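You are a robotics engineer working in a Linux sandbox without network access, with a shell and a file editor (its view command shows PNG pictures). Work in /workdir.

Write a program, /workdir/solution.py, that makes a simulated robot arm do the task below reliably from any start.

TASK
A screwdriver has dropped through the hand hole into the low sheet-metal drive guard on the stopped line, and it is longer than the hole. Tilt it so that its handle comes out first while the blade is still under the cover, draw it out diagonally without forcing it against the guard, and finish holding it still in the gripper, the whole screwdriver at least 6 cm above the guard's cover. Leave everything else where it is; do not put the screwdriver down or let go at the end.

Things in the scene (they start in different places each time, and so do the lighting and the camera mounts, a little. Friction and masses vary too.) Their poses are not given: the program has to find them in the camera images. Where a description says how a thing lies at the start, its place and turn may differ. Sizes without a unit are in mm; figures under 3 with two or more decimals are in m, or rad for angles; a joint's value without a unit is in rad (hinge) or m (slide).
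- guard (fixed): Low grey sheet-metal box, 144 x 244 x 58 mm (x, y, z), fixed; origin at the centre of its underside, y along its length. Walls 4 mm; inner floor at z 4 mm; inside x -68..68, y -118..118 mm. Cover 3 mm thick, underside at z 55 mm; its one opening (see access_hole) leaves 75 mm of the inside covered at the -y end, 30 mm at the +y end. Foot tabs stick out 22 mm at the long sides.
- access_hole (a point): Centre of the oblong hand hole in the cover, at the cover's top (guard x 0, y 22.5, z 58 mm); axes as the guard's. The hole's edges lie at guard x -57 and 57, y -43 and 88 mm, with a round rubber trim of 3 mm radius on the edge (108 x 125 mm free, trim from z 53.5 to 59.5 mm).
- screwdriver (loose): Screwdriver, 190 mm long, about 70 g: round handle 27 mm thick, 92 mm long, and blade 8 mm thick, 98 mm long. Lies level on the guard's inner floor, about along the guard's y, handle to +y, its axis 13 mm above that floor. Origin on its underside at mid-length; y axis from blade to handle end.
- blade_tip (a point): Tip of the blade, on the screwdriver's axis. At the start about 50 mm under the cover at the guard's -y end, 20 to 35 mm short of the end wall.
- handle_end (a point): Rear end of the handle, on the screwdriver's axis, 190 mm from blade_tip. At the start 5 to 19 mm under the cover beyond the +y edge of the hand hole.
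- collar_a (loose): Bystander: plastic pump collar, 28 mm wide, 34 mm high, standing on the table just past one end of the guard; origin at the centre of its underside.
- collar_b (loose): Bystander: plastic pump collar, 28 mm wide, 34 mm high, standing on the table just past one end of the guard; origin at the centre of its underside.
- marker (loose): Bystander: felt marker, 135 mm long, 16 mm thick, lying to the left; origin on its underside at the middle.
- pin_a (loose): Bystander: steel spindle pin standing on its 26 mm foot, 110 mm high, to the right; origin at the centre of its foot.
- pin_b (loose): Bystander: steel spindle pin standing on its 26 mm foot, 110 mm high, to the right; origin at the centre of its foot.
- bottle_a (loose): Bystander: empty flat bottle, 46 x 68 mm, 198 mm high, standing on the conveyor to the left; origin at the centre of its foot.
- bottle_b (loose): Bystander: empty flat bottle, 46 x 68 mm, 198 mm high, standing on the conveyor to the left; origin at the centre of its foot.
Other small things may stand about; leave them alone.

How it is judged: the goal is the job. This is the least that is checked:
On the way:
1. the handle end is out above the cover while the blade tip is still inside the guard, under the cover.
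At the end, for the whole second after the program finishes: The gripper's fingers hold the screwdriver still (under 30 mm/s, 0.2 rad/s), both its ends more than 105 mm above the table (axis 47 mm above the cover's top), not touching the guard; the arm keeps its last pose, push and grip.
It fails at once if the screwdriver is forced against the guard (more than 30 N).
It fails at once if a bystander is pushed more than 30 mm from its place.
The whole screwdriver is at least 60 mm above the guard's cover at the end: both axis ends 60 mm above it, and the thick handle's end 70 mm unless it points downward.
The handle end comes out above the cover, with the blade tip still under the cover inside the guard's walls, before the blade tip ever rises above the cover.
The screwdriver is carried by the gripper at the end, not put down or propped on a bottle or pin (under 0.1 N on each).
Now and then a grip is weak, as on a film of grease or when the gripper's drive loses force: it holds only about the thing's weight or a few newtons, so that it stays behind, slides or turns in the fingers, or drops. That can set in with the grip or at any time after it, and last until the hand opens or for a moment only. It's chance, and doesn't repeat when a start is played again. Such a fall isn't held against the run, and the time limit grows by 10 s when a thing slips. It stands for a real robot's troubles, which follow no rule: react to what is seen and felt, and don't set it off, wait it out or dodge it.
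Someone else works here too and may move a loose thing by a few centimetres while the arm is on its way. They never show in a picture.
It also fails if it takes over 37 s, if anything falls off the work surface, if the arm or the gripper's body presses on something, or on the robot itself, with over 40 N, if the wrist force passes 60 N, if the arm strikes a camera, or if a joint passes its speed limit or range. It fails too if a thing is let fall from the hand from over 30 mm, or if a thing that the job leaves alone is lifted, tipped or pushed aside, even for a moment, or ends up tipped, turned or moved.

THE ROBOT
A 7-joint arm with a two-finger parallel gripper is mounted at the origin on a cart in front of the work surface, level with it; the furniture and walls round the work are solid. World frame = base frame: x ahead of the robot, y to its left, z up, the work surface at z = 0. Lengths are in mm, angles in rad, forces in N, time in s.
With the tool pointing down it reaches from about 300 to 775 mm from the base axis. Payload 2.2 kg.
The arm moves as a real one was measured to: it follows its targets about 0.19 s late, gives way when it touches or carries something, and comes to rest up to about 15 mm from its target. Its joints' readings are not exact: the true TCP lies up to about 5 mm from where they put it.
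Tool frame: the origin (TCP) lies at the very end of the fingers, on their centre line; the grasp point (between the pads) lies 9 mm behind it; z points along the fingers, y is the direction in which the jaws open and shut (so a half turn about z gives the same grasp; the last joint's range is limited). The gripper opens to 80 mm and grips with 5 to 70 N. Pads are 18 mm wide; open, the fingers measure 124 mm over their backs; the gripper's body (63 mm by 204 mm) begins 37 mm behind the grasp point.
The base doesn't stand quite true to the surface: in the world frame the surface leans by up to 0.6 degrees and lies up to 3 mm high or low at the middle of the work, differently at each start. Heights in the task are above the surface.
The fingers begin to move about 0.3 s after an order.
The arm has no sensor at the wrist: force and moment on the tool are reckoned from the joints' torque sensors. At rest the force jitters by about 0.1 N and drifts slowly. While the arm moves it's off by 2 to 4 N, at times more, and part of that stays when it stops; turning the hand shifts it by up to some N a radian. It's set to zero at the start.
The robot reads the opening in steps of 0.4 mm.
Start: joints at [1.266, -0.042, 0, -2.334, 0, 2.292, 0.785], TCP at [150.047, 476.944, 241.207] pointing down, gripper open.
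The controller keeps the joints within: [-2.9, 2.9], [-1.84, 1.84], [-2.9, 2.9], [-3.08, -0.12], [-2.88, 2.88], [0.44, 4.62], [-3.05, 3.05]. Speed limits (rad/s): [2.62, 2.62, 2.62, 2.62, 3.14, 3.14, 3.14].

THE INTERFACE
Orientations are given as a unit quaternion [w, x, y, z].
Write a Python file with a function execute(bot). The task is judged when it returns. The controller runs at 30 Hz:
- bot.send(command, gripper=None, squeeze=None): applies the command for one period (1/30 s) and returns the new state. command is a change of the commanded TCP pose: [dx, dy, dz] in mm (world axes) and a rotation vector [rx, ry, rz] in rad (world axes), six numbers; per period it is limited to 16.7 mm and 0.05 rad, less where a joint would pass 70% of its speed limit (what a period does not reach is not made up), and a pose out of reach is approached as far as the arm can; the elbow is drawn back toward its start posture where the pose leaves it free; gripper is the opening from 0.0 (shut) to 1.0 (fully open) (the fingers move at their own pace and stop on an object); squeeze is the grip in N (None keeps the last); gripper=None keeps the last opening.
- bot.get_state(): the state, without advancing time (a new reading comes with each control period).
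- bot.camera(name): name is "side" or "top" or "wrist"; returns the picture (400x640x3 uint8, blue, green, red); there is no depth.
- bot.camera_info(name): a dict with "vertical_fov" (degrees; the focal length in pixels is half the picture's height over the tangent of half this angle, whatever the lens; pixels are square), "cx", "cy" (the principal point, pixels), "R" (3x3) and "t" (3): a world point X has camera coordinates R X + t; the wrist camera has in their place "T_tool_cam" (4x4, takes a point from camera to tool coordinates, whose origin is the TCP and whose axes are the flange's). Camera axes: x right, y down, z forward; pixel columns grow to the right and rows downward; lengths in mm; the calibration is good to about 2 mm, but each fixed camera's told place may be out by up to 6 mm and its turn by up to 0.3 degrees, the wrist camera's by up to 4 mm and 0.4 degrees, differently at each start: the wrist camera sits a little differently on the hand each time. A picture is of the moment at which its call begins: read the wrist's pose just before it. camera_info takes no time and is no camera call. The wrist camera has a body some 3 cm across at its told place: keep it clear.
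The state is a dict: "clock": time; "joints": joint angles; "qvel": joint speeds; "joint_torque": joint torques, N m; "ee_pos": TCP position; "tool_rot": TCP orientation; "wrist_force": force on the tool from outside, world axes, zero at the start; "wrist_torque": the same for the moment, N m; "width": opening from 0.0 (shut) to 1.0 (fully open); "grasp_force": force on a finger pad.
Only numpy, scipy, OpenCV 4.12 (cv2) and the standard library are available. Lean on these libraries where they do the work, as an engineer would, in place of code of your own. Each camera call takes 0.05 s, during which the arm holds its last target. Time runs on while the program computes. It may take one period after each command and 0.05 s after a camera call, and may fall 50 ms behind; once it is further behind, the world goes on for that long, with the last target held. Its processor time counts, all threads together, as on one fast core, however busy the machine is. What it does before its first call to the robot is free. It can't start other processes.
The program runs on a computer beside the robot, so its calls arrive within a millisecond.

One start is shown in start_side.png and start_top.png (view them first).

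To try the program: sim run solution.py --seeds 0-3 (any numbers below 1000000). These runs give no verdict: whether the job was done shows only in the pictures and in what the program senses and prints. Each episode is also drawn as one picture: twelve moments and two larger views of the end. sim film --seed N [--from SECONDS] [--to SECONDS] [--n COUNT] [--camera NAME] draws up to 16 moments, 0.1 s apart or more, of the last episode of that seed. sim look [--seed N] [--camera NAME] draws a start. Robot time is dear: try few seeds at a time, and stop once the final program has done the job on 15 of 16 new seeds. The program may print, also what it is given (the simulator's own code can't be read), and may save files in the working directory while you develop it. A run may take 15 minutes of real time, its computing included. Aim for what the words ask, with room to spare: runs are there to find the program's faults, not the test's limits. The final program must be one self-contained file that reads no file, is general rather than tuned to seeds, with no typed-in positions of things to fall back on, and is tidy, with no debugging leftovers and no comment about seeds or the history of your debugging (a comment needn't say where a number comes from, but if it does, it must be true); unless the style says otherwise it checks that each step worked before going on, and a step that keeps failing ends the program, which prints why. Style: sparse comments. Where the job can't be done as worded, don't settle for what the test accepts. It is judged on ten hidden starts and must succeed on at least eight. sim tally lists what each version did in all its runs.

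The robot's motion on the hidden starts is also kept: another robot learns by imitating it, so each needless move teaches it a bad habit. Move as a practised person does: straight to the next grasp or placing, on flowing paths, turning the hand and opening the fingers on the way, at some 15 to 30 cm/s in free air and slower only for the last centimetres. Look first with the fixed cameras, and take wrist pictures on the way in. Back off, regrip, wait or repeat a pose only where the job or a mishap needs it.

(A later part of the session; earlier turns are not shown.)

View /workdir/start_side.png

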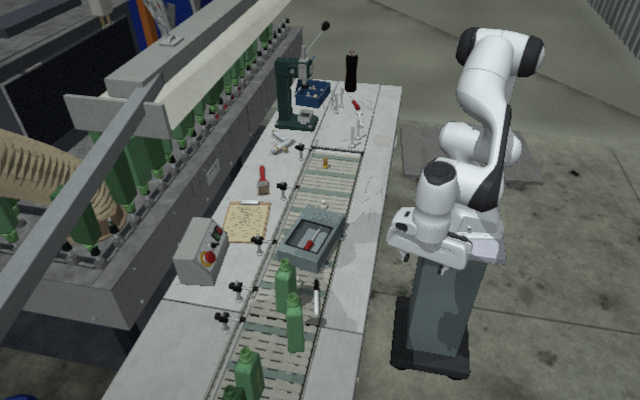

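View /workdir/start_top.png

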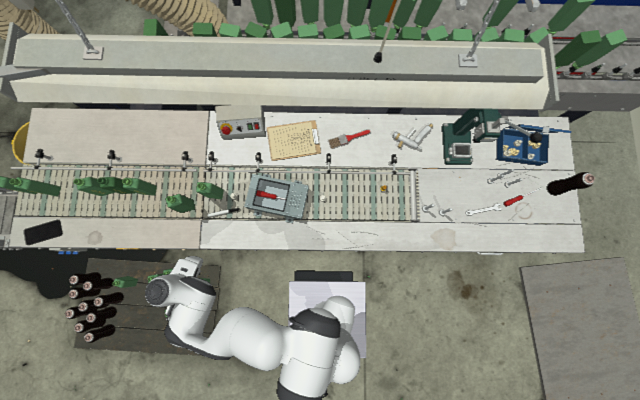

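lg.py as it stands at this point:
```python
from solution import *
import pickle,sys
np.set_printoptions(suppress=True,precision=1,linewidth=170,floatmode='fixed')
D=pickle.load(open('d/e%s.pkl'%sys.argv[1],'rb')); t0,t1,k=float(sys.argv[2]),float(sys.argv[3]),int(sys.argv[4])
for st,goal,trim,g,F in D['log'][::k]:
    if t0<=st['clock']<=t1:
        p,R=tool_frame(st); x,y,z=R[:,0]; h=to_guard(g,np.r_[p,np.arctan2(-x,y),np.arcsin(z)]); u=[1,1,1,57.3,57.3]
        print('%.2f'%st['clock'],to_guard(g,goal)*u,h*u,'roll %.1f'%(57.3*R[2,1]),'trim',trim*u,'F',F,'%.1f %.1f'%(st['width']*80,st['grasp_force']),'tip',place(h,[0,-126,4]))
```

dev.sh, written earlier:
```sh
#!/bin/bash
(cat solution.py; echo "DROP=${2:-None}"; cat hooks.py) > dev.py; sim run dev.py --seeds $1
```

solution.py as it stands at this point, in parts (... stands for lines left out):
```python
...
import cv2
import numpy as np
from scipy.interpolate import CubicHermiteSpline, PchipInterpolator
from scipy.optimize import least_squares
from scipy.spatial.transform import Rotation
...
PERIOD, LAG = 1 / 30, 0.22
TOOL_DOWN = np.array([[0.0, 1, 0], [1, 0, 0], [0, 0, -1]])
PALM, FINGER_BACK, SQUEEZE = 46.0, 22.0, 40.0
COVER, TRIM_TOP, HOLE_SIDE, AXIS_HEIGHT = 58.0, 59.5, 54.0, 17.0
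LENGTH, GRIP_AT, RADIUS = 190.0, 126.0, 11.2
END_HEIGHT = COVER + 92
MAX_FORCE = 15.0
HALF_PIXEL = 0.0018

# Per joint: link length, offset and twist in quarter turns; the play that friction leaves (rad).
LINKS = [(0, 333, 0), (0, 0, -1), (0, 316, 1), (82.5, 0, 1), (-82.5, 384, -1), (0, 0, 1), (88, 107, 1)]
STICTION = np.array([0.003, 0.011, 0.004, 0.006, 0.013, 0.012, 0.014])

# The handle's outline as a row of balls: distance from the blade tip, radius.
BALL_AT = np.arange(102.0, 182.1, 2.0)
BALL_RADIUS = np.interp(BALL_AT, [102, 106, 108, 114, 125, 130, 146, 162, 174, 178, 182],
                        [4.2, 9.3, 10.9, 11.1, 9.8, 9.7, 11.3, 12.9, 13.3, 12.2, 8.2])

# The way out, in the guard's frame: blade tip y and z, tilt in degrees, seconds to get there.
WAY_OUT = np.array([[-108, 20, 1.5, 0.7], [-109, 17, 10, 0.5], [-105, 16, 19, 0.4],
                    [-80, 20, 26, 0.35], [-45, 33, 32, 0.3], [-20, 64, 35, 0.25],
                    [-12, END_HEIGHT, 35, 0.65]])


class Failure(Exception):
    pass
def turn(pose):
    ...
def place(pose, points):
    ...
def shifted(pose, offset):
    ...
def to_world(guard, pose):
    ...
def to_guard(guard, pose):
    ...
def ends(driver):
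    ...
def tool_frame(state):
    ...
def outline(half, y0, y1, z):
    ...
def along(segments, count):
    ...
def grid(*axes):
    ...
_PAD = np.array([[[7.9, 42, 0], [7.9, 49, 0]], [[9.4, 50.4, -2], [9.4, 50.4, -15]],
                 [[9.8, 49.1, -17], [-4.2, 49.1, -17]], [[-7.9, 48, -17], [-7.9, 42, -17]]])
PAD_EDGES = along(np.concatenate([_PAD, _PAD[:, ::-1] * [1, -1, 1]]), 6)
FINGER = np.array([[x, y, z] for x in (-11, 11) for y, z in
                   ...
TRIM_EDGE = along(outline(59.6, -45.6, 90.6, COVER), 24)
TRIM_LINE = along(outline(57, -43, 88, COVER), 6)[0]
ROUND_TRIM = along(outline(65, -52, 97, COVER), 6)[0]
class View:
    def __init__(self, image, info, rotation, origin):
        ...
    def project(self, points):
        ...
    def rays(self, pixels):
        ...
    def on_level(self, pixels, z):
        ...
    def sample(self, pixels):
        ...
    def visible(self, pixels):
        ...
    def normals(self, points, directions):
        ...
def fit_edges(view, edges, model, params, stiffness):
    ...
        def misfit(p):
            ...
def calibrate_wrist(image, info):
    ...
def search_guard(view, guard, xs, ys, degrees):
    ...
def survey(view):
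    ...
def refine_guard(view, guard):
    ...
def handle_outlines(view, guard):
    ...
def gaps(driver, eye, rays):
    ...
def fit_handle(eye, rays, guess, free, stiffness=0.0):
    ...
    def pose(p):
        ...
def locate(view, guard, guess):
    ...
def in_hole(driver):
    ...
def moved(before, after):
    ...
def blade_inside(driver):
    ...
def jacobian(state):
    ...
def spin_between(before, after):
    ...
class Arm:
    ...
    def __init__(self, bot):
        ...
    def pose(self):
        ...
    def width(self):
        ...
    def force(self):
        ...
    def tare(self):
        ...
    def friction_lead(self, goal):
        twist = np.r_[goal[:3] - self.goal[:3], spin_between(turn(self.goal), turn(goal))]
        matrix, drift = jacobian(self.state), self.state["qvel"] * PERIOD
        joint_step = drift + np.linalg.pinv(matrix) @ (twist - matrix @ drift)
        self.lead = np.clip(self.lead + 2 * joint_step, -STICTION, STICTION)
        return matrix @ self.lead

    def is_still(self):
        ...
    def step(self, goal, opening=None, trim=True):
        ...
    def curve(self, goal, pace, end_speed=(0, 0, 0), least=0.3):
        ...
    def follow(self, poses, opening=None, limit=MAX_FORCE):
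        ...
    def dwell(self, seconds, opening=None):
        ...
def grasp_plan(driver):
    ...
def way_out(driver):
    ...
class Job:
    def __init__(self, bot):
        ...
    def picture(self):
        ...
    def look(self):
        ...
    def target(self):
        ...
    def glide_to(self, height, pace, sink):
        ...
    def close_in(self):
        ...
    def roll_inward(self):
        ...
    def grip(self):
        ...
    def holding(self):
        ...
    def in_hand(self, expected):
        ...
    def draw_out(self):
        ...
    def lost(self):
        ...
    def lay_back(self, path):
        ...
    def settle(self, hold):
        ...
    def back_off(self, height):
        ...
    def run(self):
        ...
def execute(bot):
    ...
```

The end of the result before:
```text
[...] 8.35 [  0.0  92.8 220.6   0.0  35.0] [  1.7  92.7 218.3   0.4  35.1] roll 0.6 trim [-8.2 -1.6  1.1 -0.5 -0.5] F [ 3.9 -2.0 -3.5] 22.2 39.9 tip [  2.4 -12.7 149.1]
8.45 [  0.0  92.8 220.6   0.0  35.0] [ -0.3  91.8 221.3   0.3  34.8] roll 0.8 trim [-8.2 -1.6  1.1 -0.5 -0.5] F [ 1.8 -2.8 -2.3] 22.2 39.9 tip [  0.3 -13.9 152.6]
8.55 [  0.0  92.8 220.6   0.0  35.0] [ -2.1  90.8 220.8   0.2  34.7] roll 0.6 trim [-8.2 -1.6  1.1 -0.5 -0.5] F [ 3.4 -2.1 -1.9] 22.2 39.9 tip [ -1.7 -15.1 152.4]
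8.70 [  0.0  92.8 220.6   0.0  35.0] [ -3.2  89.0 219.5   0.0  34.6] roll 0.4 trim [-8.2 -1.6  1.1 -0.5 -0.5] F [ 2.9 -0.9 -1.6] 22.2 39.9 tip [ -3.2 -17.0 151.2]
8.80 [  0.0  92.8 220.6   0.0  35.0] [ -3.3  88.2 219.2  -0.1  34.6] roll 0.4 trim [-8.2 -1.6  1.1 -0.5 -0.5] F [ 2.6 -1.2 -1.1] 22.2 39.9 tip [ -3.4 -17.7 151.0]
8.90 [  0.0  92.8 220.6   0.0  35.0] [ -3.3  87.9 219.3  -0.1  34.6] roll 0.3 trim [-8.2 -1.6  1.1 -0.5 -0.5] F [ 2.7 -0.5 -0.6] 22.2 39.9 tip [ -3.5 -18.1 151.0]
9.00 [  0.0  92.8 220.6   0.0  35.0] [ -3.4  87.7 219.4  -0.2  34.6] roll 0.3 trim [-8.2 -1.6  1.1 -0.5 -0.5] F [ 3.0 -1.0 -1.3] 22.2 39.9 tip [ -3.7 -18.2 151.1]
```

```bash
cd /workdir; cat > idn3.py <<'E'
import numpy as np,pickle
from scipy.ndimage import gaussian_filter1d as G
from scipy.optimize import least_squares
np.set_printoptions(suppress=True,precision=4,linewidth=170)
data=pickle.load(open('d/idn.pkl','rb'))
for sel in ([0,1,2,3,4,5,6],[2],[3],[4],[5],[6]):
  A=[];b=[]
  for k in sel:
    t,q,J,e,dq=data[k]
    v=np.gradient(q,t,axis=0); a=G(np.gradient(v,t,axis=0),1,axis=0)
    for i in range(3,len(t)-3):
        if abs(v[i]).max()>.7: continue
        stuck=abs(v[i])<.012
        if stuck.sum()>3: continue
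        P=np.eye(6)-J[i][:,stuck]@np.linalg.pinv(J[i][:,stuck])
        A.append(P@np.c_[J[i]*(v[i]>0),-J[i]*(v[i]<0),J[i]@v[i],J[i]@a[i]]); b.append(P@e[i])
  A=np.vstack(A);b=np.concatenate(b)
  r=least_squares(lambda x:np.r_[A@x-b,(x[:14]-.008)*100],np.zeros(16),loss='soft_l1',x_scale='jac'); print(sel,'+',r.x[:7],'-',r.x[7:14],r.x[14:],np.median(abs(r.fun)).round(2))
E
python3 idn3.py
```

```text
[0, 1, 2, 3, 4, 5, 6] + [-0.0143  0.0096  0.0124  0.0016  0.0155  0.0187  0.0133] - [ 0.0118  0.0191 -0.0124  0.0205  0.0062  0.0197  0.0167] [0.2064 0.0166] 0.82
[2] + [ 0.0083  0.0078  0.0316 -0.0001 -0.0015  0.0233  0.0165] - [0.0333 0.0154 0.0093 0.0153 0.0171 0.0158 0.0053] [0.2189 0.0167] 0.79
[3] + [-0.0024  0.0017  0.0234 -0.0058  0.006   0.0198  0.0197] - [ 0.025   0.0204 -0.0024  0.0249  0.0072  0.0129  0.0104] [0.2138 0.0131] 0.86
[4] + [0.0285 0.0132 0.0097 0.0043 0.0217 0.0198 0.012 ] - [0.0078 0.024  0.0293 0.0242 0.0067 0.0279 0.02  ] [0.1908 0.0159] 0.72
[5] + [-0.0131  0.0044  0.0139 -0.0053  0.0112  0.022   0.0114] - [ 0.0127  0.0238 -0.0118  0.025   0.0023  0.0156  0.0121] [0.213  0.0128] 0.91
[6] + [-0.0139  0.0051  0.0172  0.002   0.0058  0.0126  0.0151] - [ 0.019   0.0124 -0.0153  0.0183  0.0165  0.0101  0.0121] [0.2336 0.0175] 0.76
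```

```bash
cd /workdir; python3 - <<'E'
s=open('solution.py').read()
def rep(a,b):
    global s
    assert s.count(a)==1,a
    s=s.replace(a,b)
rep("STICTION = np.array([0.003, 0.011, 0.004, 0.006, 0.013, 0.012, 0.014])","""STICTION = (-np.array([0.003, 0.018, 0.004, 0.019, 0.011, 0.016, 0.014]),
            np.array([0.003, 0.009, 0.004, 0.002, 0.013, 0.016, 0.014]))""")
rep("-STICTION, STICTION","*STICTION")
rep("[[-108, 20, 1.5, 0.7], [-109, 17, 10, 0.5], [-105, 16,","[[-110, 20, 1.5, 0.7], [-110, 17, 10, 0.5], [-106, 16,")
open('solution.py','w').write(s)
E
cat > clr.py <<'E'
from solution import *
import pickle,sys
np.set_printoptions(suppress=True,precision=1,linewidth=170)
def pose(st):
    p,R=tool_frame(st); x,y,z=R[:,0]; return np.r_[p,np.arctan2(-x,y),np.arcsin(z)]
for n in sys.argv[1:]:
    D=pickle.load(open('d/e%s.pkl'%n,'rb')); ev=D['ev']
    k=[i for i,e in enumerate(ev) if e[0]=='grip'][-1]; ih=[e for e in ev[k:] if e[0]=='in_hand' and e[5] is not None]
    if len(ih)<3: print(n,'-'); continue
    _,i,g,_,_,d=ih[1]; _,st,im=D['pics'][i]; p,R=tool_frame(st); M=D['mount']; v=View(im,D['info'],R@M[:3,:3],p+R@M[:3,3])
    g2=refine_guard(v,g); g2=g if g2 is None else g2
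    h=pose(st); w=to_world(g,d); hold=(w[:3]-h[:3])@turn(h); dp=w[4]-h[4]; t0=D['pics'][ih[0][1]][1]['clock']-.5
    C=[];ok=0;F=0
    for st,goal,trim,_,f in D['log']:
        if st['clock']<t0: continue
        d=to_guard(g2,shifted(pose(st),hold))+[0,0,0,0,dp]; tip,butt=ends(d)
        S=np.r_[np.arange(4,100,2),BALL_AT]; r=np.r_[np.full(48,4),BALL_RADIUS]; P=place(d,np.outer(S-GRIP_AT,[0,1,0]))
        C.append([(np.hypot(P[:,1]-88,P[:,2]-56.5)-3-r).min(),(np.hypot(P[:,1]+43,P[:,2]-56.5)-3-r).min(),tip[1]+118,tip[2]-8])
        ok+=butt[2]>72 and tip[1]<-46 and tip[2]<55; F=max(F,np.linalg.norm(f))
    print(n,'rear trim/front trim/wall/floor',np.min(C,0),'handle-first %.2fs'%(ok/30),'end z',round(tip[2]),round(butt[2]),'F %.1f'%F,'dg',(g2-g)[:3])
E
./dev.sh 5-8 | cut -c1-175; python3 clr.py 0 1 5 6 7 8 9 10
```

```text
seed 5: ran (10.25 s)
  peaks (forces smoothed over 0.04 s; joint_speed as a share of its limit): {'wrist_N': 1.22, 'joint_speed': 0.25}
  printed:
    2.43 look True hand [-24.22  41.99 197.6   -0.57   0.37] g [482.12  21.58   0.06  -0.17   0.  ] d [-8.   34.56 17.   -5.28  0.  ] cpu 0.023
    2.98 look True hand [-18.1   32.37 110.22  -3.53  -0.69] g [482.46  24.49   1.04  -0.17   0.  ] d [-7.82 35.04 17.   -5.23  0.  ] cpu 0.013
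    3.50 look True hand [-3.19 33.64 63.21 -5.17 -0.13] g [482.71  25.71   1.63  -0.17   0.  ] d [-7.49 35.67 17.   -4.89  0.  ] cpu 0.017
    4.25 close_in True hand [-6.03 35.71 19.02 -4.95 -0.02] w 39.5 gf 0.0 F [-0.57 -0.31  0.03]
    4.78 grip True hand [-6.93 36.21 14.1  -4.92  0.26] w 22.2 gf 40.0 F [ 1.09 -0.74  0.88]
    5.62 in_hand  hand [ 4.03 18.42 20.08 -0.53  1.45] diff [ 1.2   2.31  0.85  0.62 -0.73] ends [4.22 2.38] cpu 0.011
    6.33 in_hand  hand [ 0.1  12.6  38.01 -0.2  11.83] diff [0.86 1.37 0.42 0.11 0.61] ends [2.17 1.8 ] cpu 0.010
    8.45 in_hand  hand [ -3.    91.72 219.59  -0.03  34.86] diff [ 0.89  1.08  1.23 -0.2   1.01] ends [2.49 2.44] cpu 0.011
    8.90 in_hand  hand [ -3.53  90.88 218.86  -0.14  34.83] diff [-0.09  0.13 -0.05 -0.41  0.16] ends [0.96 0.3 ] cpu 0.009
    8.90 settle True hand [ -3.53  90.88 218.86  -0.14  34.83] w 22.2 gf 39.9 F [-0.16 -3.32 -1.1 ]
    8.90 draw_out True hand [ -3.53  90.88 218.86  -0.14  34.83] 
    holding the screwdriver above the guard
    saved 8
seed 6: ran (15.98 s)
  peaks (forces smoothed over 0.04 s; joint_speed as a share of its limit): {'wrist_N': 17.96, 'joint_speed': 0.27}
  printed:
    2.60 look True hand [ -1.21  45.01 194.38   0.02   0.7 ] g [437.81 -35.59   4.25  -0.1    0.  ] d [12.6  37.06 17.   -1.7   0.  ] cpu 0.023
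    3.12 look True hand [  4.14  36.81 113.63  -0.81  -0.4 ] g [438.42 -32.5    4.99  -0.09   0.  ] d [12.71 37.55 17.   -2.07  0.  ] cpu 0.018
    3.63 look True hand [13.15 33.75 63.39 -2.13 -0.37] g [439.17 -30.95   5.41  -0.09   0.  ] d [12.99 38.14 17.   -1.95  0.  ] cpu 0.013
    4.22 close_in False hand [15.55 36.96 28.8  -2.09 -0.08] w 37.7 gf 9.8 F [-9.09 -1.14 17.13]
    5.18 back_off None hand [ 8.99 38.39 71.37 -0.81  0.19] 
    5.18 look True hand [ 9.02 38.92 71.62 -0.82  0.19] g [439.1  -31.47   5.16  -0.09   0.  ] d [12.91 37.92 17.   -1.87  0.  ] cpu 0.016
    5.53 look True hand [ 4.72 37.56 62.76 -0.91  0.12] g [439.16 -31.23   5.16  -0.09   0.  ] d [12.9  38.05 17.   -1.94  0.  ] cpu 0.012
    6.12 close_in False hand [16.71 37.49 30.82 -1.14 -0.28] w 38.1 gf 12.3 F [-14.46   0.21  25.59]
    7.08 back_off None hand [11.34 39.37 71.14 -1.39  0.06] 
    7.08 look True hand [11.23 39.77 70.95 -1.37  0.06] g [439.23 -31.63   5.36  -0.09   0.  ] d [12.9  38.07 17.   -1.96  0.  ] cpu 0.011
    7.43 look True hand [ 5.89 37.   62.41 -1.37 -0.03] g [439.16 -31.38   5.22  -0.09   0.  ] d [12.97 38.05 17.   -1.91  0.  ] cpu 0.014
    8.02 close_in False hand [16.29 37.87 30.5  -1.66 -0.21] w 37.7 gf 13.5 F [-13.65  -0.91  26.34]
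    8.98 back_off None hand [11.02 40.03 71.39 -0.68  0.03] 
    8.98 look True hand [10.99 40.39 71.37 -0.67  0.03] g [439.16 -31.75   5.23  -0.09   0.  ] d [12.94 38.   17.   -1.79  0.  ] cpu 0.019
    9.33 look True hand [ 6.05 35.57 62.41 -1.15 -0.12] g [439.13 -31.47   5.21  -0.09   0.  ] d [12.94 38.09 17.   -1.92  0.  ] cpu 0.014
    9.92 close_in False hand [16.79 37.52 31.02 -1.92 -0.17] w 37.7 gf 11.4 F [-15.38  -1.9   21.3 ]
    10.88 back_off None hand [11.52 39.55 71.3  -0.38  0.03] 
    10.88 look True hand [11.46 39.85 71.18 -0.4   0.03] g [439.18 -31.78   5.33  -0.09   0.  ] d [12.89 37.92 17.   -1.96  0.  ] cpu 0.013
    11.23 look True hand [ 5.94 37.58 62.29 -0.97 -0.09] g [439.17 -31.53   5.21  -0.09   0.  ] d [12.94 38.03 17.   -2.02  0.  ] cpu 0.013
    11.82 close_in False hand [16.83 36.85 31.11 -2.22 -0.12] w 37.7 gf 11.2 F [-13.67  -1.37  23.99]
    12.78 back_off None hand [11.49 39.93 71.29 -0.28  0.08] 
    12.78 look True hand [11.44 40.28 71.16 -0.23  0.08] g [439.15 -31.86   5.34  -0.09   0.  ] d [12.91 38.07 17.   -1.9   0.  ] cpu 0.013
    13.13 look True hand [ 5.8  38.89 62.28 -0.71 -0.01] g [439.2  -31.56   5.21  -0.09   0.  ] d [12.9  38.13 17.   -1.94  0.  ] cpu 0.013
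    13.72 close_in False hand [16.9  36.23 31.32 -2.38 -0.1 ] w 37.7 gf 10.2 F [-12.44  -0.96  18.31]
    14.68 back_off None hand [11.55 39.7  71.21 -0.14  0.04] 
    gave up: the screwdriver could not be found, gripped or drawn out in six tries
    saved 9
seed 7: ran (9.3 s)
  peaks (forces smoothed over 0.04 s; joint_speed as a share of its limit): {'wrist_N': 1.78, 'joint_speed': 0.29}
  printed:
    1.97 look True hand [-22.22  43.94 192.55  -1.06   0.39] g [473.82 162.05   3.95  -0.22   0.  ] d [-6.55 39.01 17.    3.69  0.  ] cpu 0.024
    2.48 look True hand [-13.82  36.72 109.12   2.1   -0.84] g [473.71 164.88   4.86  -0.21   0.  ] d [-6.57 39.8  17.    3.72  0.  ] cpu 0.013
    3.00 look True hand [-4.07 38.76 62.36  3.75  0.1 ] g [473.62 166.28   5.02  -0.21   0.  ] d [-6.43 40.12 17.    4.    0.  ] cpu 0.016
    3.75 close_in True hand [-5.4  40.67 19.22  3.89  0.15] w 39.5 gf 0.0 F [-1.34 -2.51 -1.83]
    4.28 grip True hand [-5.8  41.36 14.61  4.25  0.2 ] w 22.2 gf 39.9 F [-1.94 -2.66 -0.34]
    5.12 in_hand  hand [ 3.72 18.72 19.62 -0.11  1.36] diff [ 1.19  2.5   0.92  0.39 -0.98] ends [4.45 2.63] cpu 0.012
    5.83 in_hand  hand [ 0.3  15.19 40.28  0.1  12.24] diff [ 1.05  2.04  1.11  0.05 -0.19] ends [2.73 2.48] cpu 0.010
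    7.95 in_hand  hand [ -1.51  89.9  217.43   0.09  34.57] diff [ 0.59  1.7   1.38 -0.64  0.44] ends [2.4  2.57] cpu 0.009
    7.95 settle True hand [ -1.51  89.9  217.43   0.09  34.57] w 22.2 gf 39.9 F [-1.91 -2.51 -2.33]
    7.95 draw_out True hand [ -1.51  89.9  217.43   0.09  34.57] 
    holding the screwdriver above the guard
    saved 7
seed 8: ran (15.58 s)
  peaks (forces smoothed over 0.04 s; joint_speed as a share of its limit): {'wrist_N': 16.16, 'joint_speed': 0.35}
  printed:
    1.87 look True hand [ -8.75  42.46 193.55  -1.86  -0.2 ] g [503.98 252.18   1.52   0.23   0.  ] d [ 9.76 34.38 17.   -1.45  0.  ] cpu 0.025
    2.42 look True hand [ -0.61  33.18 105.55  -0.98  -0.7 ] g [502.79 254.76   2.09   0.23   0.  ] d [ 9.91 34.57 17.   -1.35  0.  ] cpu 0.017
    2.93 look True hand [11.33 33.56 60.98 -1.38 -0.03] g [502.53 256.02   2.44   0.23   0.  ] d [10.08 34.89 17.   -1.29  0.  ] cpu 0.013
    3.48 close_in False hand [14.64 36.12 31.05 -1.35  0.31] w 39.5 gf 6.9 F [-7.94 -6.1  13.75]
    4.45 back_off None hand [ 8.3  34.39 73.52 -0.22  0.08] 
    4.45 look True hand [ 8.76 34.92 73.74 -0.17  0.08] g [502.17 255.4    2.22   0.23   0.  ] d [10.07 34.6  17.   -1.32  0.  ] cpu 0.014
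    4.80 look True hand [ 0.56 31.74 57.61 -0.7  -0.34] g [502.6  255.92   2.39   0.23   0.  ] d [ 9.89 34.82 17.   -1.36  0.  ] cpu 0.017
    5.42 close_in False hand [12.99 35.91 28.42 -1.6   0.18] w 39.2 gf 8.3 F [-12.49  -6.39  16.61]
    6.42 back_off None hand [ 8.8  36.91 72.62 -0.31 -0.14] 
    6.42 look True hand [ 9.23 37.46 72.78 -0.18 -0.14] g [502.23 255.29   2.24   0.23   0.  ] d [10.12 34.58 17.   -1.27  0.  ] cpu 0.011
    6.77 look True hand [ 2.12 33.14 57.71 -0.32 -0.47] g [502.67 255.72   2.44   0.23   0.  ] d [ 9.95 34.94 17.   -1.38  0.  ] cpu 0.016
    7.38 close_in False hand [12.42 35.34 27.42 -1.24 -0.02] w 39.5 gf 12.9 F [-13.07  -9.24  23.66]
    8.38 back_off None hand [ 8.07 36.43 72.64 -0.54  0.06] 
    8.38 look True hand [ 8.46 36.8  72.89 -0.59  0.06] g [502.41 255.27   2.19   0.23   0.  ] d [10.05 34.53 17.   -1.39  0.  ] cpu 0.012
    8.73 look True hand [ 1.8  33.11 57.92 -0.51 -0.23] g [502.79 255.77   2.37   0.23   0.  ] d [ 9.93 34.74 17.   -1.45  0.  ] cpu 0.014
    9.35 close_in False hand [12.84 35.1  28.13 -1.49  0.05] w 39.5 gf 9.1 F [-11.69  -5.51  16.53]
    10.35 back_off None hand [ 8.47 36.45 72.59 -0.5   0.06] 
    10.35 look True hand [ 8.87 36.85 72.73 -0.4   0.06] g [502.43 255.28   2.23   0.23   0.  ] d [10.04 34.61 17.   -1.45  0.  ] cpu 0.013
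    10.70 look True hand [ 1.75 33.86 57.78 -0.28 -0.2 ] g [502.71 255.74   2.44   0.23   0.  ] d [ 9.93 34.82 17.   -1.4   0.  ] cpu 0.014
    11.32 close_in False hand [12.96 34.3  28.23 -1.43  0.03] w 39.2 gf 8.0 F [-9.35 -4.24 13.84]
    12.32 back_off None hand [ 8.48 36.28 72.44 -0.52  0.08] 
    12.32 look True hand [ 8.85 36.7  72.71 -0.56  0.08] g [502.47 255.24   2.17   0.23   0.  ] d [10.01 34.54 17.   -1.48  0.  ] cpu 0.011
    12.67 look True hand [ 1.8  33.77 57.79 -0.51 -0.15] g [502.74 255.77   2.46   0.23   0.  ] d [ 9.92 34.83 17.   -1.41  0.  ] cpu 0.013
    13.28 close_in False hand [12.93 34.56 28.26 -1.49  0.11] w 39.2 gf 8.0 F [-9.03 -4.85 13.7 ]
    14.28 back_off None hand [ 8.77 35.32 72.44 -0.55  0.01] 
    gave up: the screwdriver could not be found, gripped or drawn out in six tries
    saved 10
seed 5 drawn, picture: /workdir/pics/film_16_5.png
seed 6 drawn, picture: /workdir/pics/film_16_6.png
seed 7 drawn, picture: /workdir/pics/film_16_7.png
seed 8 drawn, picture: /workdir/pics/film_16_8.png
4 run
0 rear trim/front trim/wall/floor [ 9.8 12.   7.4  1.2] handle-first 0.67s end z 155 266 F 7.7 dg [ 0.4 -0.1  0.1]
1 rear trim/front trim/wall/floor [ 8.6 10.5  7.   0.3] handle-first 0.73s end z 154 266 F 7.7 dg [0.5 0.8 1.2]
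5 rear trim/front trim/wall/floor [ 5.3 10.3 11.6  7. ] handle-first 0.70s end z 155 263 F 6.0 dg [0.3 0.  1.2]
6 rear trim/front trim/wall/floor [ 3.6  4.3 10.1 11.8] handle-first 0.77s end z 156 261 F 6.4 dg [0. 0. 0.]
7 rear trim/front trim/wall/floor [7.3 3.8 8.2 8.8] handle-first 0.77s end z 149 256 F 6.5 dg [0.1 1.3 0.4]
8 rear trim/front trim/wall/floor [9.6 7.5 7.1 3.7] handle-first 0.67s end z 148 258 F 8.3 dg [0.4 0.7 0.6]
Traceback (most recent call last):
  File "/workdir/clr.py", line 8, in <module>
    k=[i for i,e in enumerate(ev) if e[0]=='grip'][-1]; ih=[e for e in ev[k:] if e[0]=='in_hand' and e[5] is not None]
      ~~~~~~~~~~~~~~~~~~~~~~~~~~~~~~~~~~~~~~~~~~~~^^^^
IndexError: list index out of range
```

```bash
cd /workdir; cat > armsim.py <<'E'
import numpy as np,pickle
from scipy.optimize import least_squares
from scipy.spatial.transform import Rotation
np.set_printoptions(suppress=True,precision=4,linewidth=170)
if __name__=='__main__':
  data=pickle.load(open('d/idn.pkl','rb')); Q=[]
  for k,(t,q,J,e,dq) in enumerate(data):
    ahead=np.array([np.interp(t+.24,t,x) for x in q.T]).T-q
    qc=q+dq+np.array([a-np.linalg.pinv(j)@j@a for j,a in zip(J,ahead)])
    m=t<{4:3.9,6:4.1}.get(k,99); Q.append((t[m],q[m],qc[m]))
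  def simj(p,t,q,qc):
    lo,hi,d,tau,t2=p; T=np.arange(t[0],t[-1],.01); u=qc[np.clip(np.searchsorted(t-1/30,T-0)-1,0,None)]; u=np.interp(T-d,T,u)
    x=q[0]; v=0; X=[]
    for ui in u:
        er=ui-x; w=(er-min(max(er,-lo),hi))/tau; v+=(w-v)*min(1,.01/t2); x+=v*.01; X.append(x)
    return (np.interp(t,T,X)-q)[t>max(t[0]+.6,2.6)]
  for j in range(7):
    r=least_squares(lambda p:np.concatenate([simj(p,t,q[:,j],qc[:,j]) for t,q,qc in Q])*1000,[.01,.01,.05,.15,.04],loss='soft_l1',bounds=([-.02,-.02,0,.02,.01],[.05,.05,.3,.5,.2]),x_scale=[.01,.01,.1,.1,.1],diff_step=.03)
    print(j+1,r.x,r.fun.std().round(2),np.median(abs(r.fun)).round(2))
E
python3 armsim.py; python3 lg.py 9 2.5 6.3 2 | cut -c1-135
```

```text
1 [0.0105 0.0027 0.0676 0.1709 0.0349] 5.73 3.2
2 [0.0272 0.0113 0.0952 0.1613 0.0596] 4.66 2.44
3 [0.0015 0.0101 0.0791 0.1615 0.019 ] 5.76 3.49
4 [0.0267 0.0066 0.0696 0.2137 0.0882] 8.69 1.85
5 [0.0166 0.0252 0.0406 0.1812 0.0285] 5.15 2.88
6 [0.0279 0.0177 0.047  0.1567 0.0736] 2.71 1.1
7 [0.0264 0.0277 0.047  0.1683 0.0376] 5.25 2.15
2.68 [ 13.2  36.4 153.7   0.6  -0.0] [  0.9  40.8 180.5   0.4   0.4] roll 0.3 trim [-2.9  2.3  1.4  0.2 -0.5] F [-2.0 -0.5  1.8] 80.1 0
2.75 [ 13.2  36.2 142.6   0.4  -0.0] [  1.2  39.1 169.2   0.6   0.0] roll -0.1 trim [-1.8  2.1  1.4  0.2 -0.6] F [-2.1 -1.0  2.4] 80.1 
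2.82 [ 13.0  36.3 131.7  -0.0  -0.0] [  1.7  38.9 159.1   0.7  -0.2] roll -0.4 trim [-0.5  1.8  1.5  0.2 -0.6] F [-2.9 -0.7 -0.2] 80.1 
2.88 [ 12.6  36.4 121.1  -0.5  -0.0] [  2.6  39.6 149.5   0.6  -0.3] roll -0.5 trim [ 0.7  1.4  1.5  0.2 -0.5] F [-0.9  0.2  1.2] 80.1 
2.95 [ 12.2  36.7 111.0  -1.0  -0.0] [  3.4  40.3 139.7   0.4  -0.4] roll -0.5 trim [ 1.7  1.0  1.6  0.2 -0.5] F [-1.7 -0.2  2.7] 80.1 
3.02 [ 11.8  36.9 101.5  -1.4  -0.0] [  4.0  40.5 129.7   0.0  -0.4] roll -0.5 trim [ 2.6  0.5  1.8  0.2 -0.5] F [-1.7 -1.2  2.1] 76.6 
3.08 [11.6 37.1 92.6 -1.7 -0.0] [  4.3  40.2 119.5  -0.4  -0.4] roll -0.5 trim [ 3.4 -0.0  1.9  0.2 -0.4] F [-0.2  0.6  2.4] 70.9 0.0 t
3.20 [11.4 34.0 83.7 -2.0  0.0] [  3.7  35.8 101.2  -1.2  -0.5] roll -0.6 trim [ 4.3 -0.5  2.0  0.2 -0.4] F [0.0 0.0 0.0] 59.6 0.0 tip 
3.27 [11.4 34.4 76.2 -2.0  0.0] [ 2.9 34.5 92.3 -1.4 -0.7] roll -0.7 trim [ 5.3 -0.9  2.2  0.2 -0.3] F [ 2.9  1.1 -2.1] 52.9 0.0 tip [ 
3.33 [11.4 35.0 69.2 -2.0  0.0] [ 2.7 33.5 85.1 -1.6 -0.8] roll -0.8 trim [ 6.5 -1.0  2.4  0.1 -0.2] F [ 0.1 -3.0 -1.9] 46.2 0.0 tip [ 
3.40 [11.4 35.8 62.9 -2.1  0.0] [ 3.6 33.1 79.2 -1.7 -0.7] roll -0.8 trim [ 7.6 -1.1  2.5  0.1 -0.1] F [ 0.7 -1.4 -1.6] 40.6 0.0 tip [ 
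3.47 [11.5 36.5 57.2 -2.1  0.0] [ 5.6 33.3 74.2 -1.8 -0.6] roll -0.6 trim [ 8.6 -1.0  2.8  0.1 -0.0] F [ 0.1  0.8 -2.1] 38.8 0.0 tip [ 
3.53 [11.5 37.2 52.1 -2.1  0.0] [ 8.5 33.9 69.7 -1.9 -0.5] roll -0.4 trim [ 9.3 -1.0  2.9  0.1  0.0] F [ 0.8 -0.6 -1.0] 38.5 0.0 tip [ 
3.60 [11.6 37.5 47.6 -2.1  0.0] [11.9 34.9 65.7 -2.0 -0.4] roll -0.1 trim [ 9.6 -0.9  3.0  0.0  0.1] F [-0.2 -1.4 -1.6] 38.1 0.0 tip [ 
3.72 [11.1 36.0 43.0 -2.2 -0.0] [16.6 35.0 58.4 -2.1 -0.3] roll 0.2 trim [ 9.4 -0.8  2.9  0.0  0.2] F [ 0.0 -1.4 -2.4] 38.1 0.0 tip [ 1
3.78 [11.1 36.2 38.8 -2.2 -0.0] [18.1 35.4 54.5 -2.2 -0.2] roll 0.2 trim [ 8.5 -0.7  2.5  0.0  0.2] F [-1.5 -1.9 -1.5] 38.1 0.0 tip [ 1
3.85 [11.2 36.4 34.6 -2.2 -0.0] [18.8 35.6 50.8 -2.2 -0.2] roll 0.2 trim [ 7.3 -0.5  2.0  0.0  0.2] F [ 1.2 -1.3 -1.8] 38.1 0.0 tip [ 1
3.92 [11.3 36.7 30.5 -2.2 -0.0] [18.8 35.8 46.9 -2.2 -0.2] roll 0.2 trim [ 6.1 -0.3  1.5 -0.0  0.3] F [ 0.2  0.5 -1.8] 38.1 0.0 tip [ 1
3.98 [11.4 37.0 26.6 -2.1 -0.0] [18.2 36.1 42.8 -2.2 -0.2] roll 0.2 trim [ 5.0 -0.2  1.3 -0.0  0.3] F [ 2.1  0.2 -3.0] 38.1 0.0 tip [ 1
4.05 [11.5 37.3 23.0 -2.1 -0.0] [17.3 36.4 38.5 -2.2 -0.1] roll 0.2 trim [ 4.0 -0.1  1.1 -0.0  0.3] F [ 0.8 -0.5  0.1] 38.1 0.0 tip [ 1
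4.12 [11.5 37.6 19.9 -2.0 -0.0] [16.3 36.6 34.1 -2.1 -0.1] roll 0.2 trim [ 3.1 -0.0  0.9 -0.0  0.4] F [ 0.2 -1.2 -0.4] 37.7 0.0 tip [ 1
4.18 [11.6 37.8 17.2 -2.0 -0.0] [15.3 36.8 29.8 -2.1 -0.1] roll 0.1 trim [ 2.3  0.0  0.7 -0.0  0.4] F [ 0.8 -2.3 -0.9] 37.7 2.3 tip [ 1
4.25 [11.7 37.9 16.7 -2.0 -0.0] [15.5 37.0 28.7 -2.1 -0.0] roll 0.4 trim [ 1.7  0.1  0.4 -0.0  0.4] F [-9.1 -1.1 17.1] 37.7 6.8 tip [ 1
4.32 [12.1 37.8 20.8 -2.0 -0.0] [15.6 37.1 28.5 -2.1  0.1] roll 0.5 trim [ 1.0  0.2 -0.4 -0.0  0.4] F [-7.8 -0.9 13.8] 37.7 7.1 tip [ 1
4.38 [12.8 37.6 28.1 -2.0 -0.0] [15.7 37.1 28.8 -2.2  0.2] roll 0.6 trim [ 0.4  0.3 -1.7 -0.0  0.3] F [-6.3 -0.8 11.0] 37.7 4.7 tip [ 1
4.45 [13.6 37.4 37.6 -2.0 -0.0] [15.4 37.1 29.0 -2.2  0.3] roll 0.6 trim [-0.2  0.5 -2.6  0.0  0.3] F [-3.3 -1.2  3.5] 37.7 2.0 tip [ 1
4.52 [14.4 37.2 48.2 -2.1 -0.1] [15.0 37.2 29.2 -2.1  0.3] roll 0.5 trim [-0.7  0.6 -3.1  0.0  0.3] F [ 0.2 -1.8 -0.7] 37.7 0.0 tip [ 1
4.58 [15.1 37.1 58.9 -2.1 -0.1] [13.9 37.5 29.8 -2.0  0.2] roll 0.2 trim [-0.9  0.7 -3.3  0.0  0.3] F [ 0.8 -0.4 -1.4] 37.7 0.0 tip [  
4.65 [15.5 37.0 68.7 -2.1 -0.1] [13.6 37.5 32.7 -1.9  0.1] roll -0.1 trim [-1.0  0.7 -3.3  0.0  0.2] F [ 0.0 -1.2 -4.6] 37.7 0.0 tip [ 
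4.72 [15.6 37.0 76.7 -2.1 -0.1] [14.4 37.1 38.7 -1.8 -0.0] roll -0.3 trim [-1.1  0.7 -3.3  0.0  0.2] F [-0.7 -0.2 -5.5] 37.7 0.0 tip [ 
4.78 [15.4 37.1 80.9 -1.9 -0.1] [15.8 36.7 47.1 -1.9 -0.1] roll -0.4 trim [-1.1  0.7 -3.1 -0.0  0.2] F [-1.9 -1.4 -3.5] 37.7 0.0 tip [ 
4.85 [15.0 37.2 81.7 -1.6 -0.1] [17.2 36.5 56.7 -1.9 -0.0] roll -0.4 trim [-1.2  0.8 -2.8 -0.0  0.2] F [ 0.6  1.5 -3.7] 37.7 0.0 tip [ 
4.92 [14.5 37.5 80.2 -1.2 -0.0] [17.9 36.7 65.6 -1.9  0.1] roll -0.3 trim [-1.5  0.9 -2.0 -0.1  0.2] F [-0.3  0.1 -2.8] 37.7 0.0 tip [ 
4.98 [14.0 37.7 77.2 -0.7 -0.0] [17.8 37.8 72.1 -1.5  0.3] roll -0.0 trim [-1.9  1.0 -0.7 -0.1  0.2] F [ 0.3 -0.2 -2.4] 37.7 0.0 tip [ 
5.05 [13.5 37.9 73.9 -0.4 -0.0] [16.4 38.2 75.1 -1.1  0.3] roll 0.1 trim [-2.3  0.9  0.4 -0.2  0.1] F [ 0.1  0.6 -1.6] 40.6 0.0 tip [ 1
5.12 [13.1 38.1 71.1 -0.1 -0.0] [13.1 38.2 74.1 -0.9  0.2] roll -0.1 trim [-2.4  0.7  1.1 -0.2  0.1] F [ 1.1 -1.2 -2.8] 41.6 0.0 tip [ 
5.18 [13.0 38.1 70.0  0.0  0.0] [ 9.0 38.4 71.4 -0.8  0.2] roll -0.6 trim [-2.0  0.6  1.8 -0.3  0.0] F [ 1.7 -0.5 -2.7] 42.0 0.0 tip [ 
5.30 [12.8 38.6 67.4 -0.2  0.0] [ 4.4 39.2 67.7 -0.7  0.2] roll -1.1 trim [-0.9  0.3  2.6 -0.3 -0.0] F [0.6 1.2 1.6] 42.0 0.0 tip [  2.
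5.37 [12.4 38.4 61.5 -0.8  0.0] [ 3.6 39.1 66.5 -0.8  0.2] roll -1.2 trim [ 0.5  0.1  3.3 -0.2 -0.0] F [-0.4  1.9  2.7] 42.0 0.0 tip [ 
5.43 [12.0 38.2 54.4 -1.4  0.0] [ 3.8 38.8 65.6 -0.8  0.2] roll -1.1 trim [ 2.0 -0.1  3.7 -0.1 -0.1] F [-0.4  2.1  3.2] 42.0 0.0 tip [ 
5.50 [11.7 38.0 47.9 -1.8  0.0] [ 4.4 38.2 64.0 -0.9  0.1] roll -0.9 trim [ 3.2 -0.2  4.0  0.0 -0.1] F [-0.5  0.5  3.5] 42.0 0.0 tip [ 
5.62 [11.6 37.7 43.1 -1.9 -0.0] [ 5.7 36.5 58.4 -1.0  0.0] roll -0.5 trim [ 4.3 -0.2  4.1  0.1 -0.1] F [-0.3  0.6  2.8] 39.2 0.0 tip [ 
5.68 [11.6 37.7 38.4 -2.0 -0.0] [ 6.6 35.9 54.3 -1.0 -0.1] roll -0.4 trim [ 5.2 -0.1  4.1  0.1 -0.1] F [1.3 0.0 1.8] 38.1 0.0 tip [  4.
5.75 [11.6 37.7 34.0 -2.1 -0.0] [ 7.9 35.6 50.7 -1.0 -0.2] roll -0.3 trim [ 6.0  0.2  3.8 -0.0 -0.1] F [-0.7  1.9  2.6] 38.1 0.0 tip [ 
5.82 [11.6 37.7 29.7 -2.1 -0.0] [10.2 35.8 47.3 -1.0 -0.2] roll -0.1 trim [ 6.5  0.4  3.4 -0.2 -0.1] F [-2.7  0.0  1.4] 38.1 0.0 tip [ 
5.88 [11.6 37.8 25.9 -2.1 -0.0] [12.7 36.3 44.1 -0.9 -0.2] roll 0.0 trim [ 6.7  0.7  3.1 -0.3 -0.0] F [0.5 0.6 0.6] 38.1 0.0 tip [ 10.6
5.95 [11.6 37.9 22.4 -2.1 -0.0] [14.6 36.7 40.4 -1.0 -0.3] roll 0.1 trim [ 6.5  0.9  2.8 -0.5  0.0] F [-0.9 -0.4  2.6] 38.1 0.0 tip [ 1
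6.02 [11.6 37.9 19.4 -2.0 -0.0] [15.8 37.1 36.4 -1.0 -0.3] roll 0.2 trim [ 6.0  1.1  2.3 -0.6  0.0] F [-0.7  1.1  1.8] 38.1 0.0 tip [ 1
6.08 [11.6 38.0 16.9 -2.0 -0.0] [16.2 37.4 32.1 -1.1 -0.3] roll 0.2 trim [ 5.3  1.2  1.8 -0.8  0.1] F [0.4 1.5 2.3] 38.1 0.1 tip [ 13.8
6.15 [11.7 38.0 16.5 -2.0 -0.0] [16.7 37.6 30.7 -1.2 -0.2] roll 0.4 trim [ 4.5  1.4  1.3 -1.0  0.1] F [-14.5   0.2  25.6] 37.7 7.4 tip 
6.22 [12.2 38.0 20.6 -1.9 -0.0] [16.8 37.7 30.7 -1.3 -0.1] roll 0.5 trim [ 3.7  1.5  0.1 -1.1  0.2] F [-9.0  0.3 18.1] 37.7 7.9 tip [ 1
6.28 [13.1 37.9 28.0 -1.7 -0.1] [16.9 37.7 30.9 -1.4 -0.1] roll 0.5 trim [ 2.8  1.6 -1.6 -1.2  0.2] F [-8.2  1.7 16.4] 37.7 5.8 tip [ 1
```

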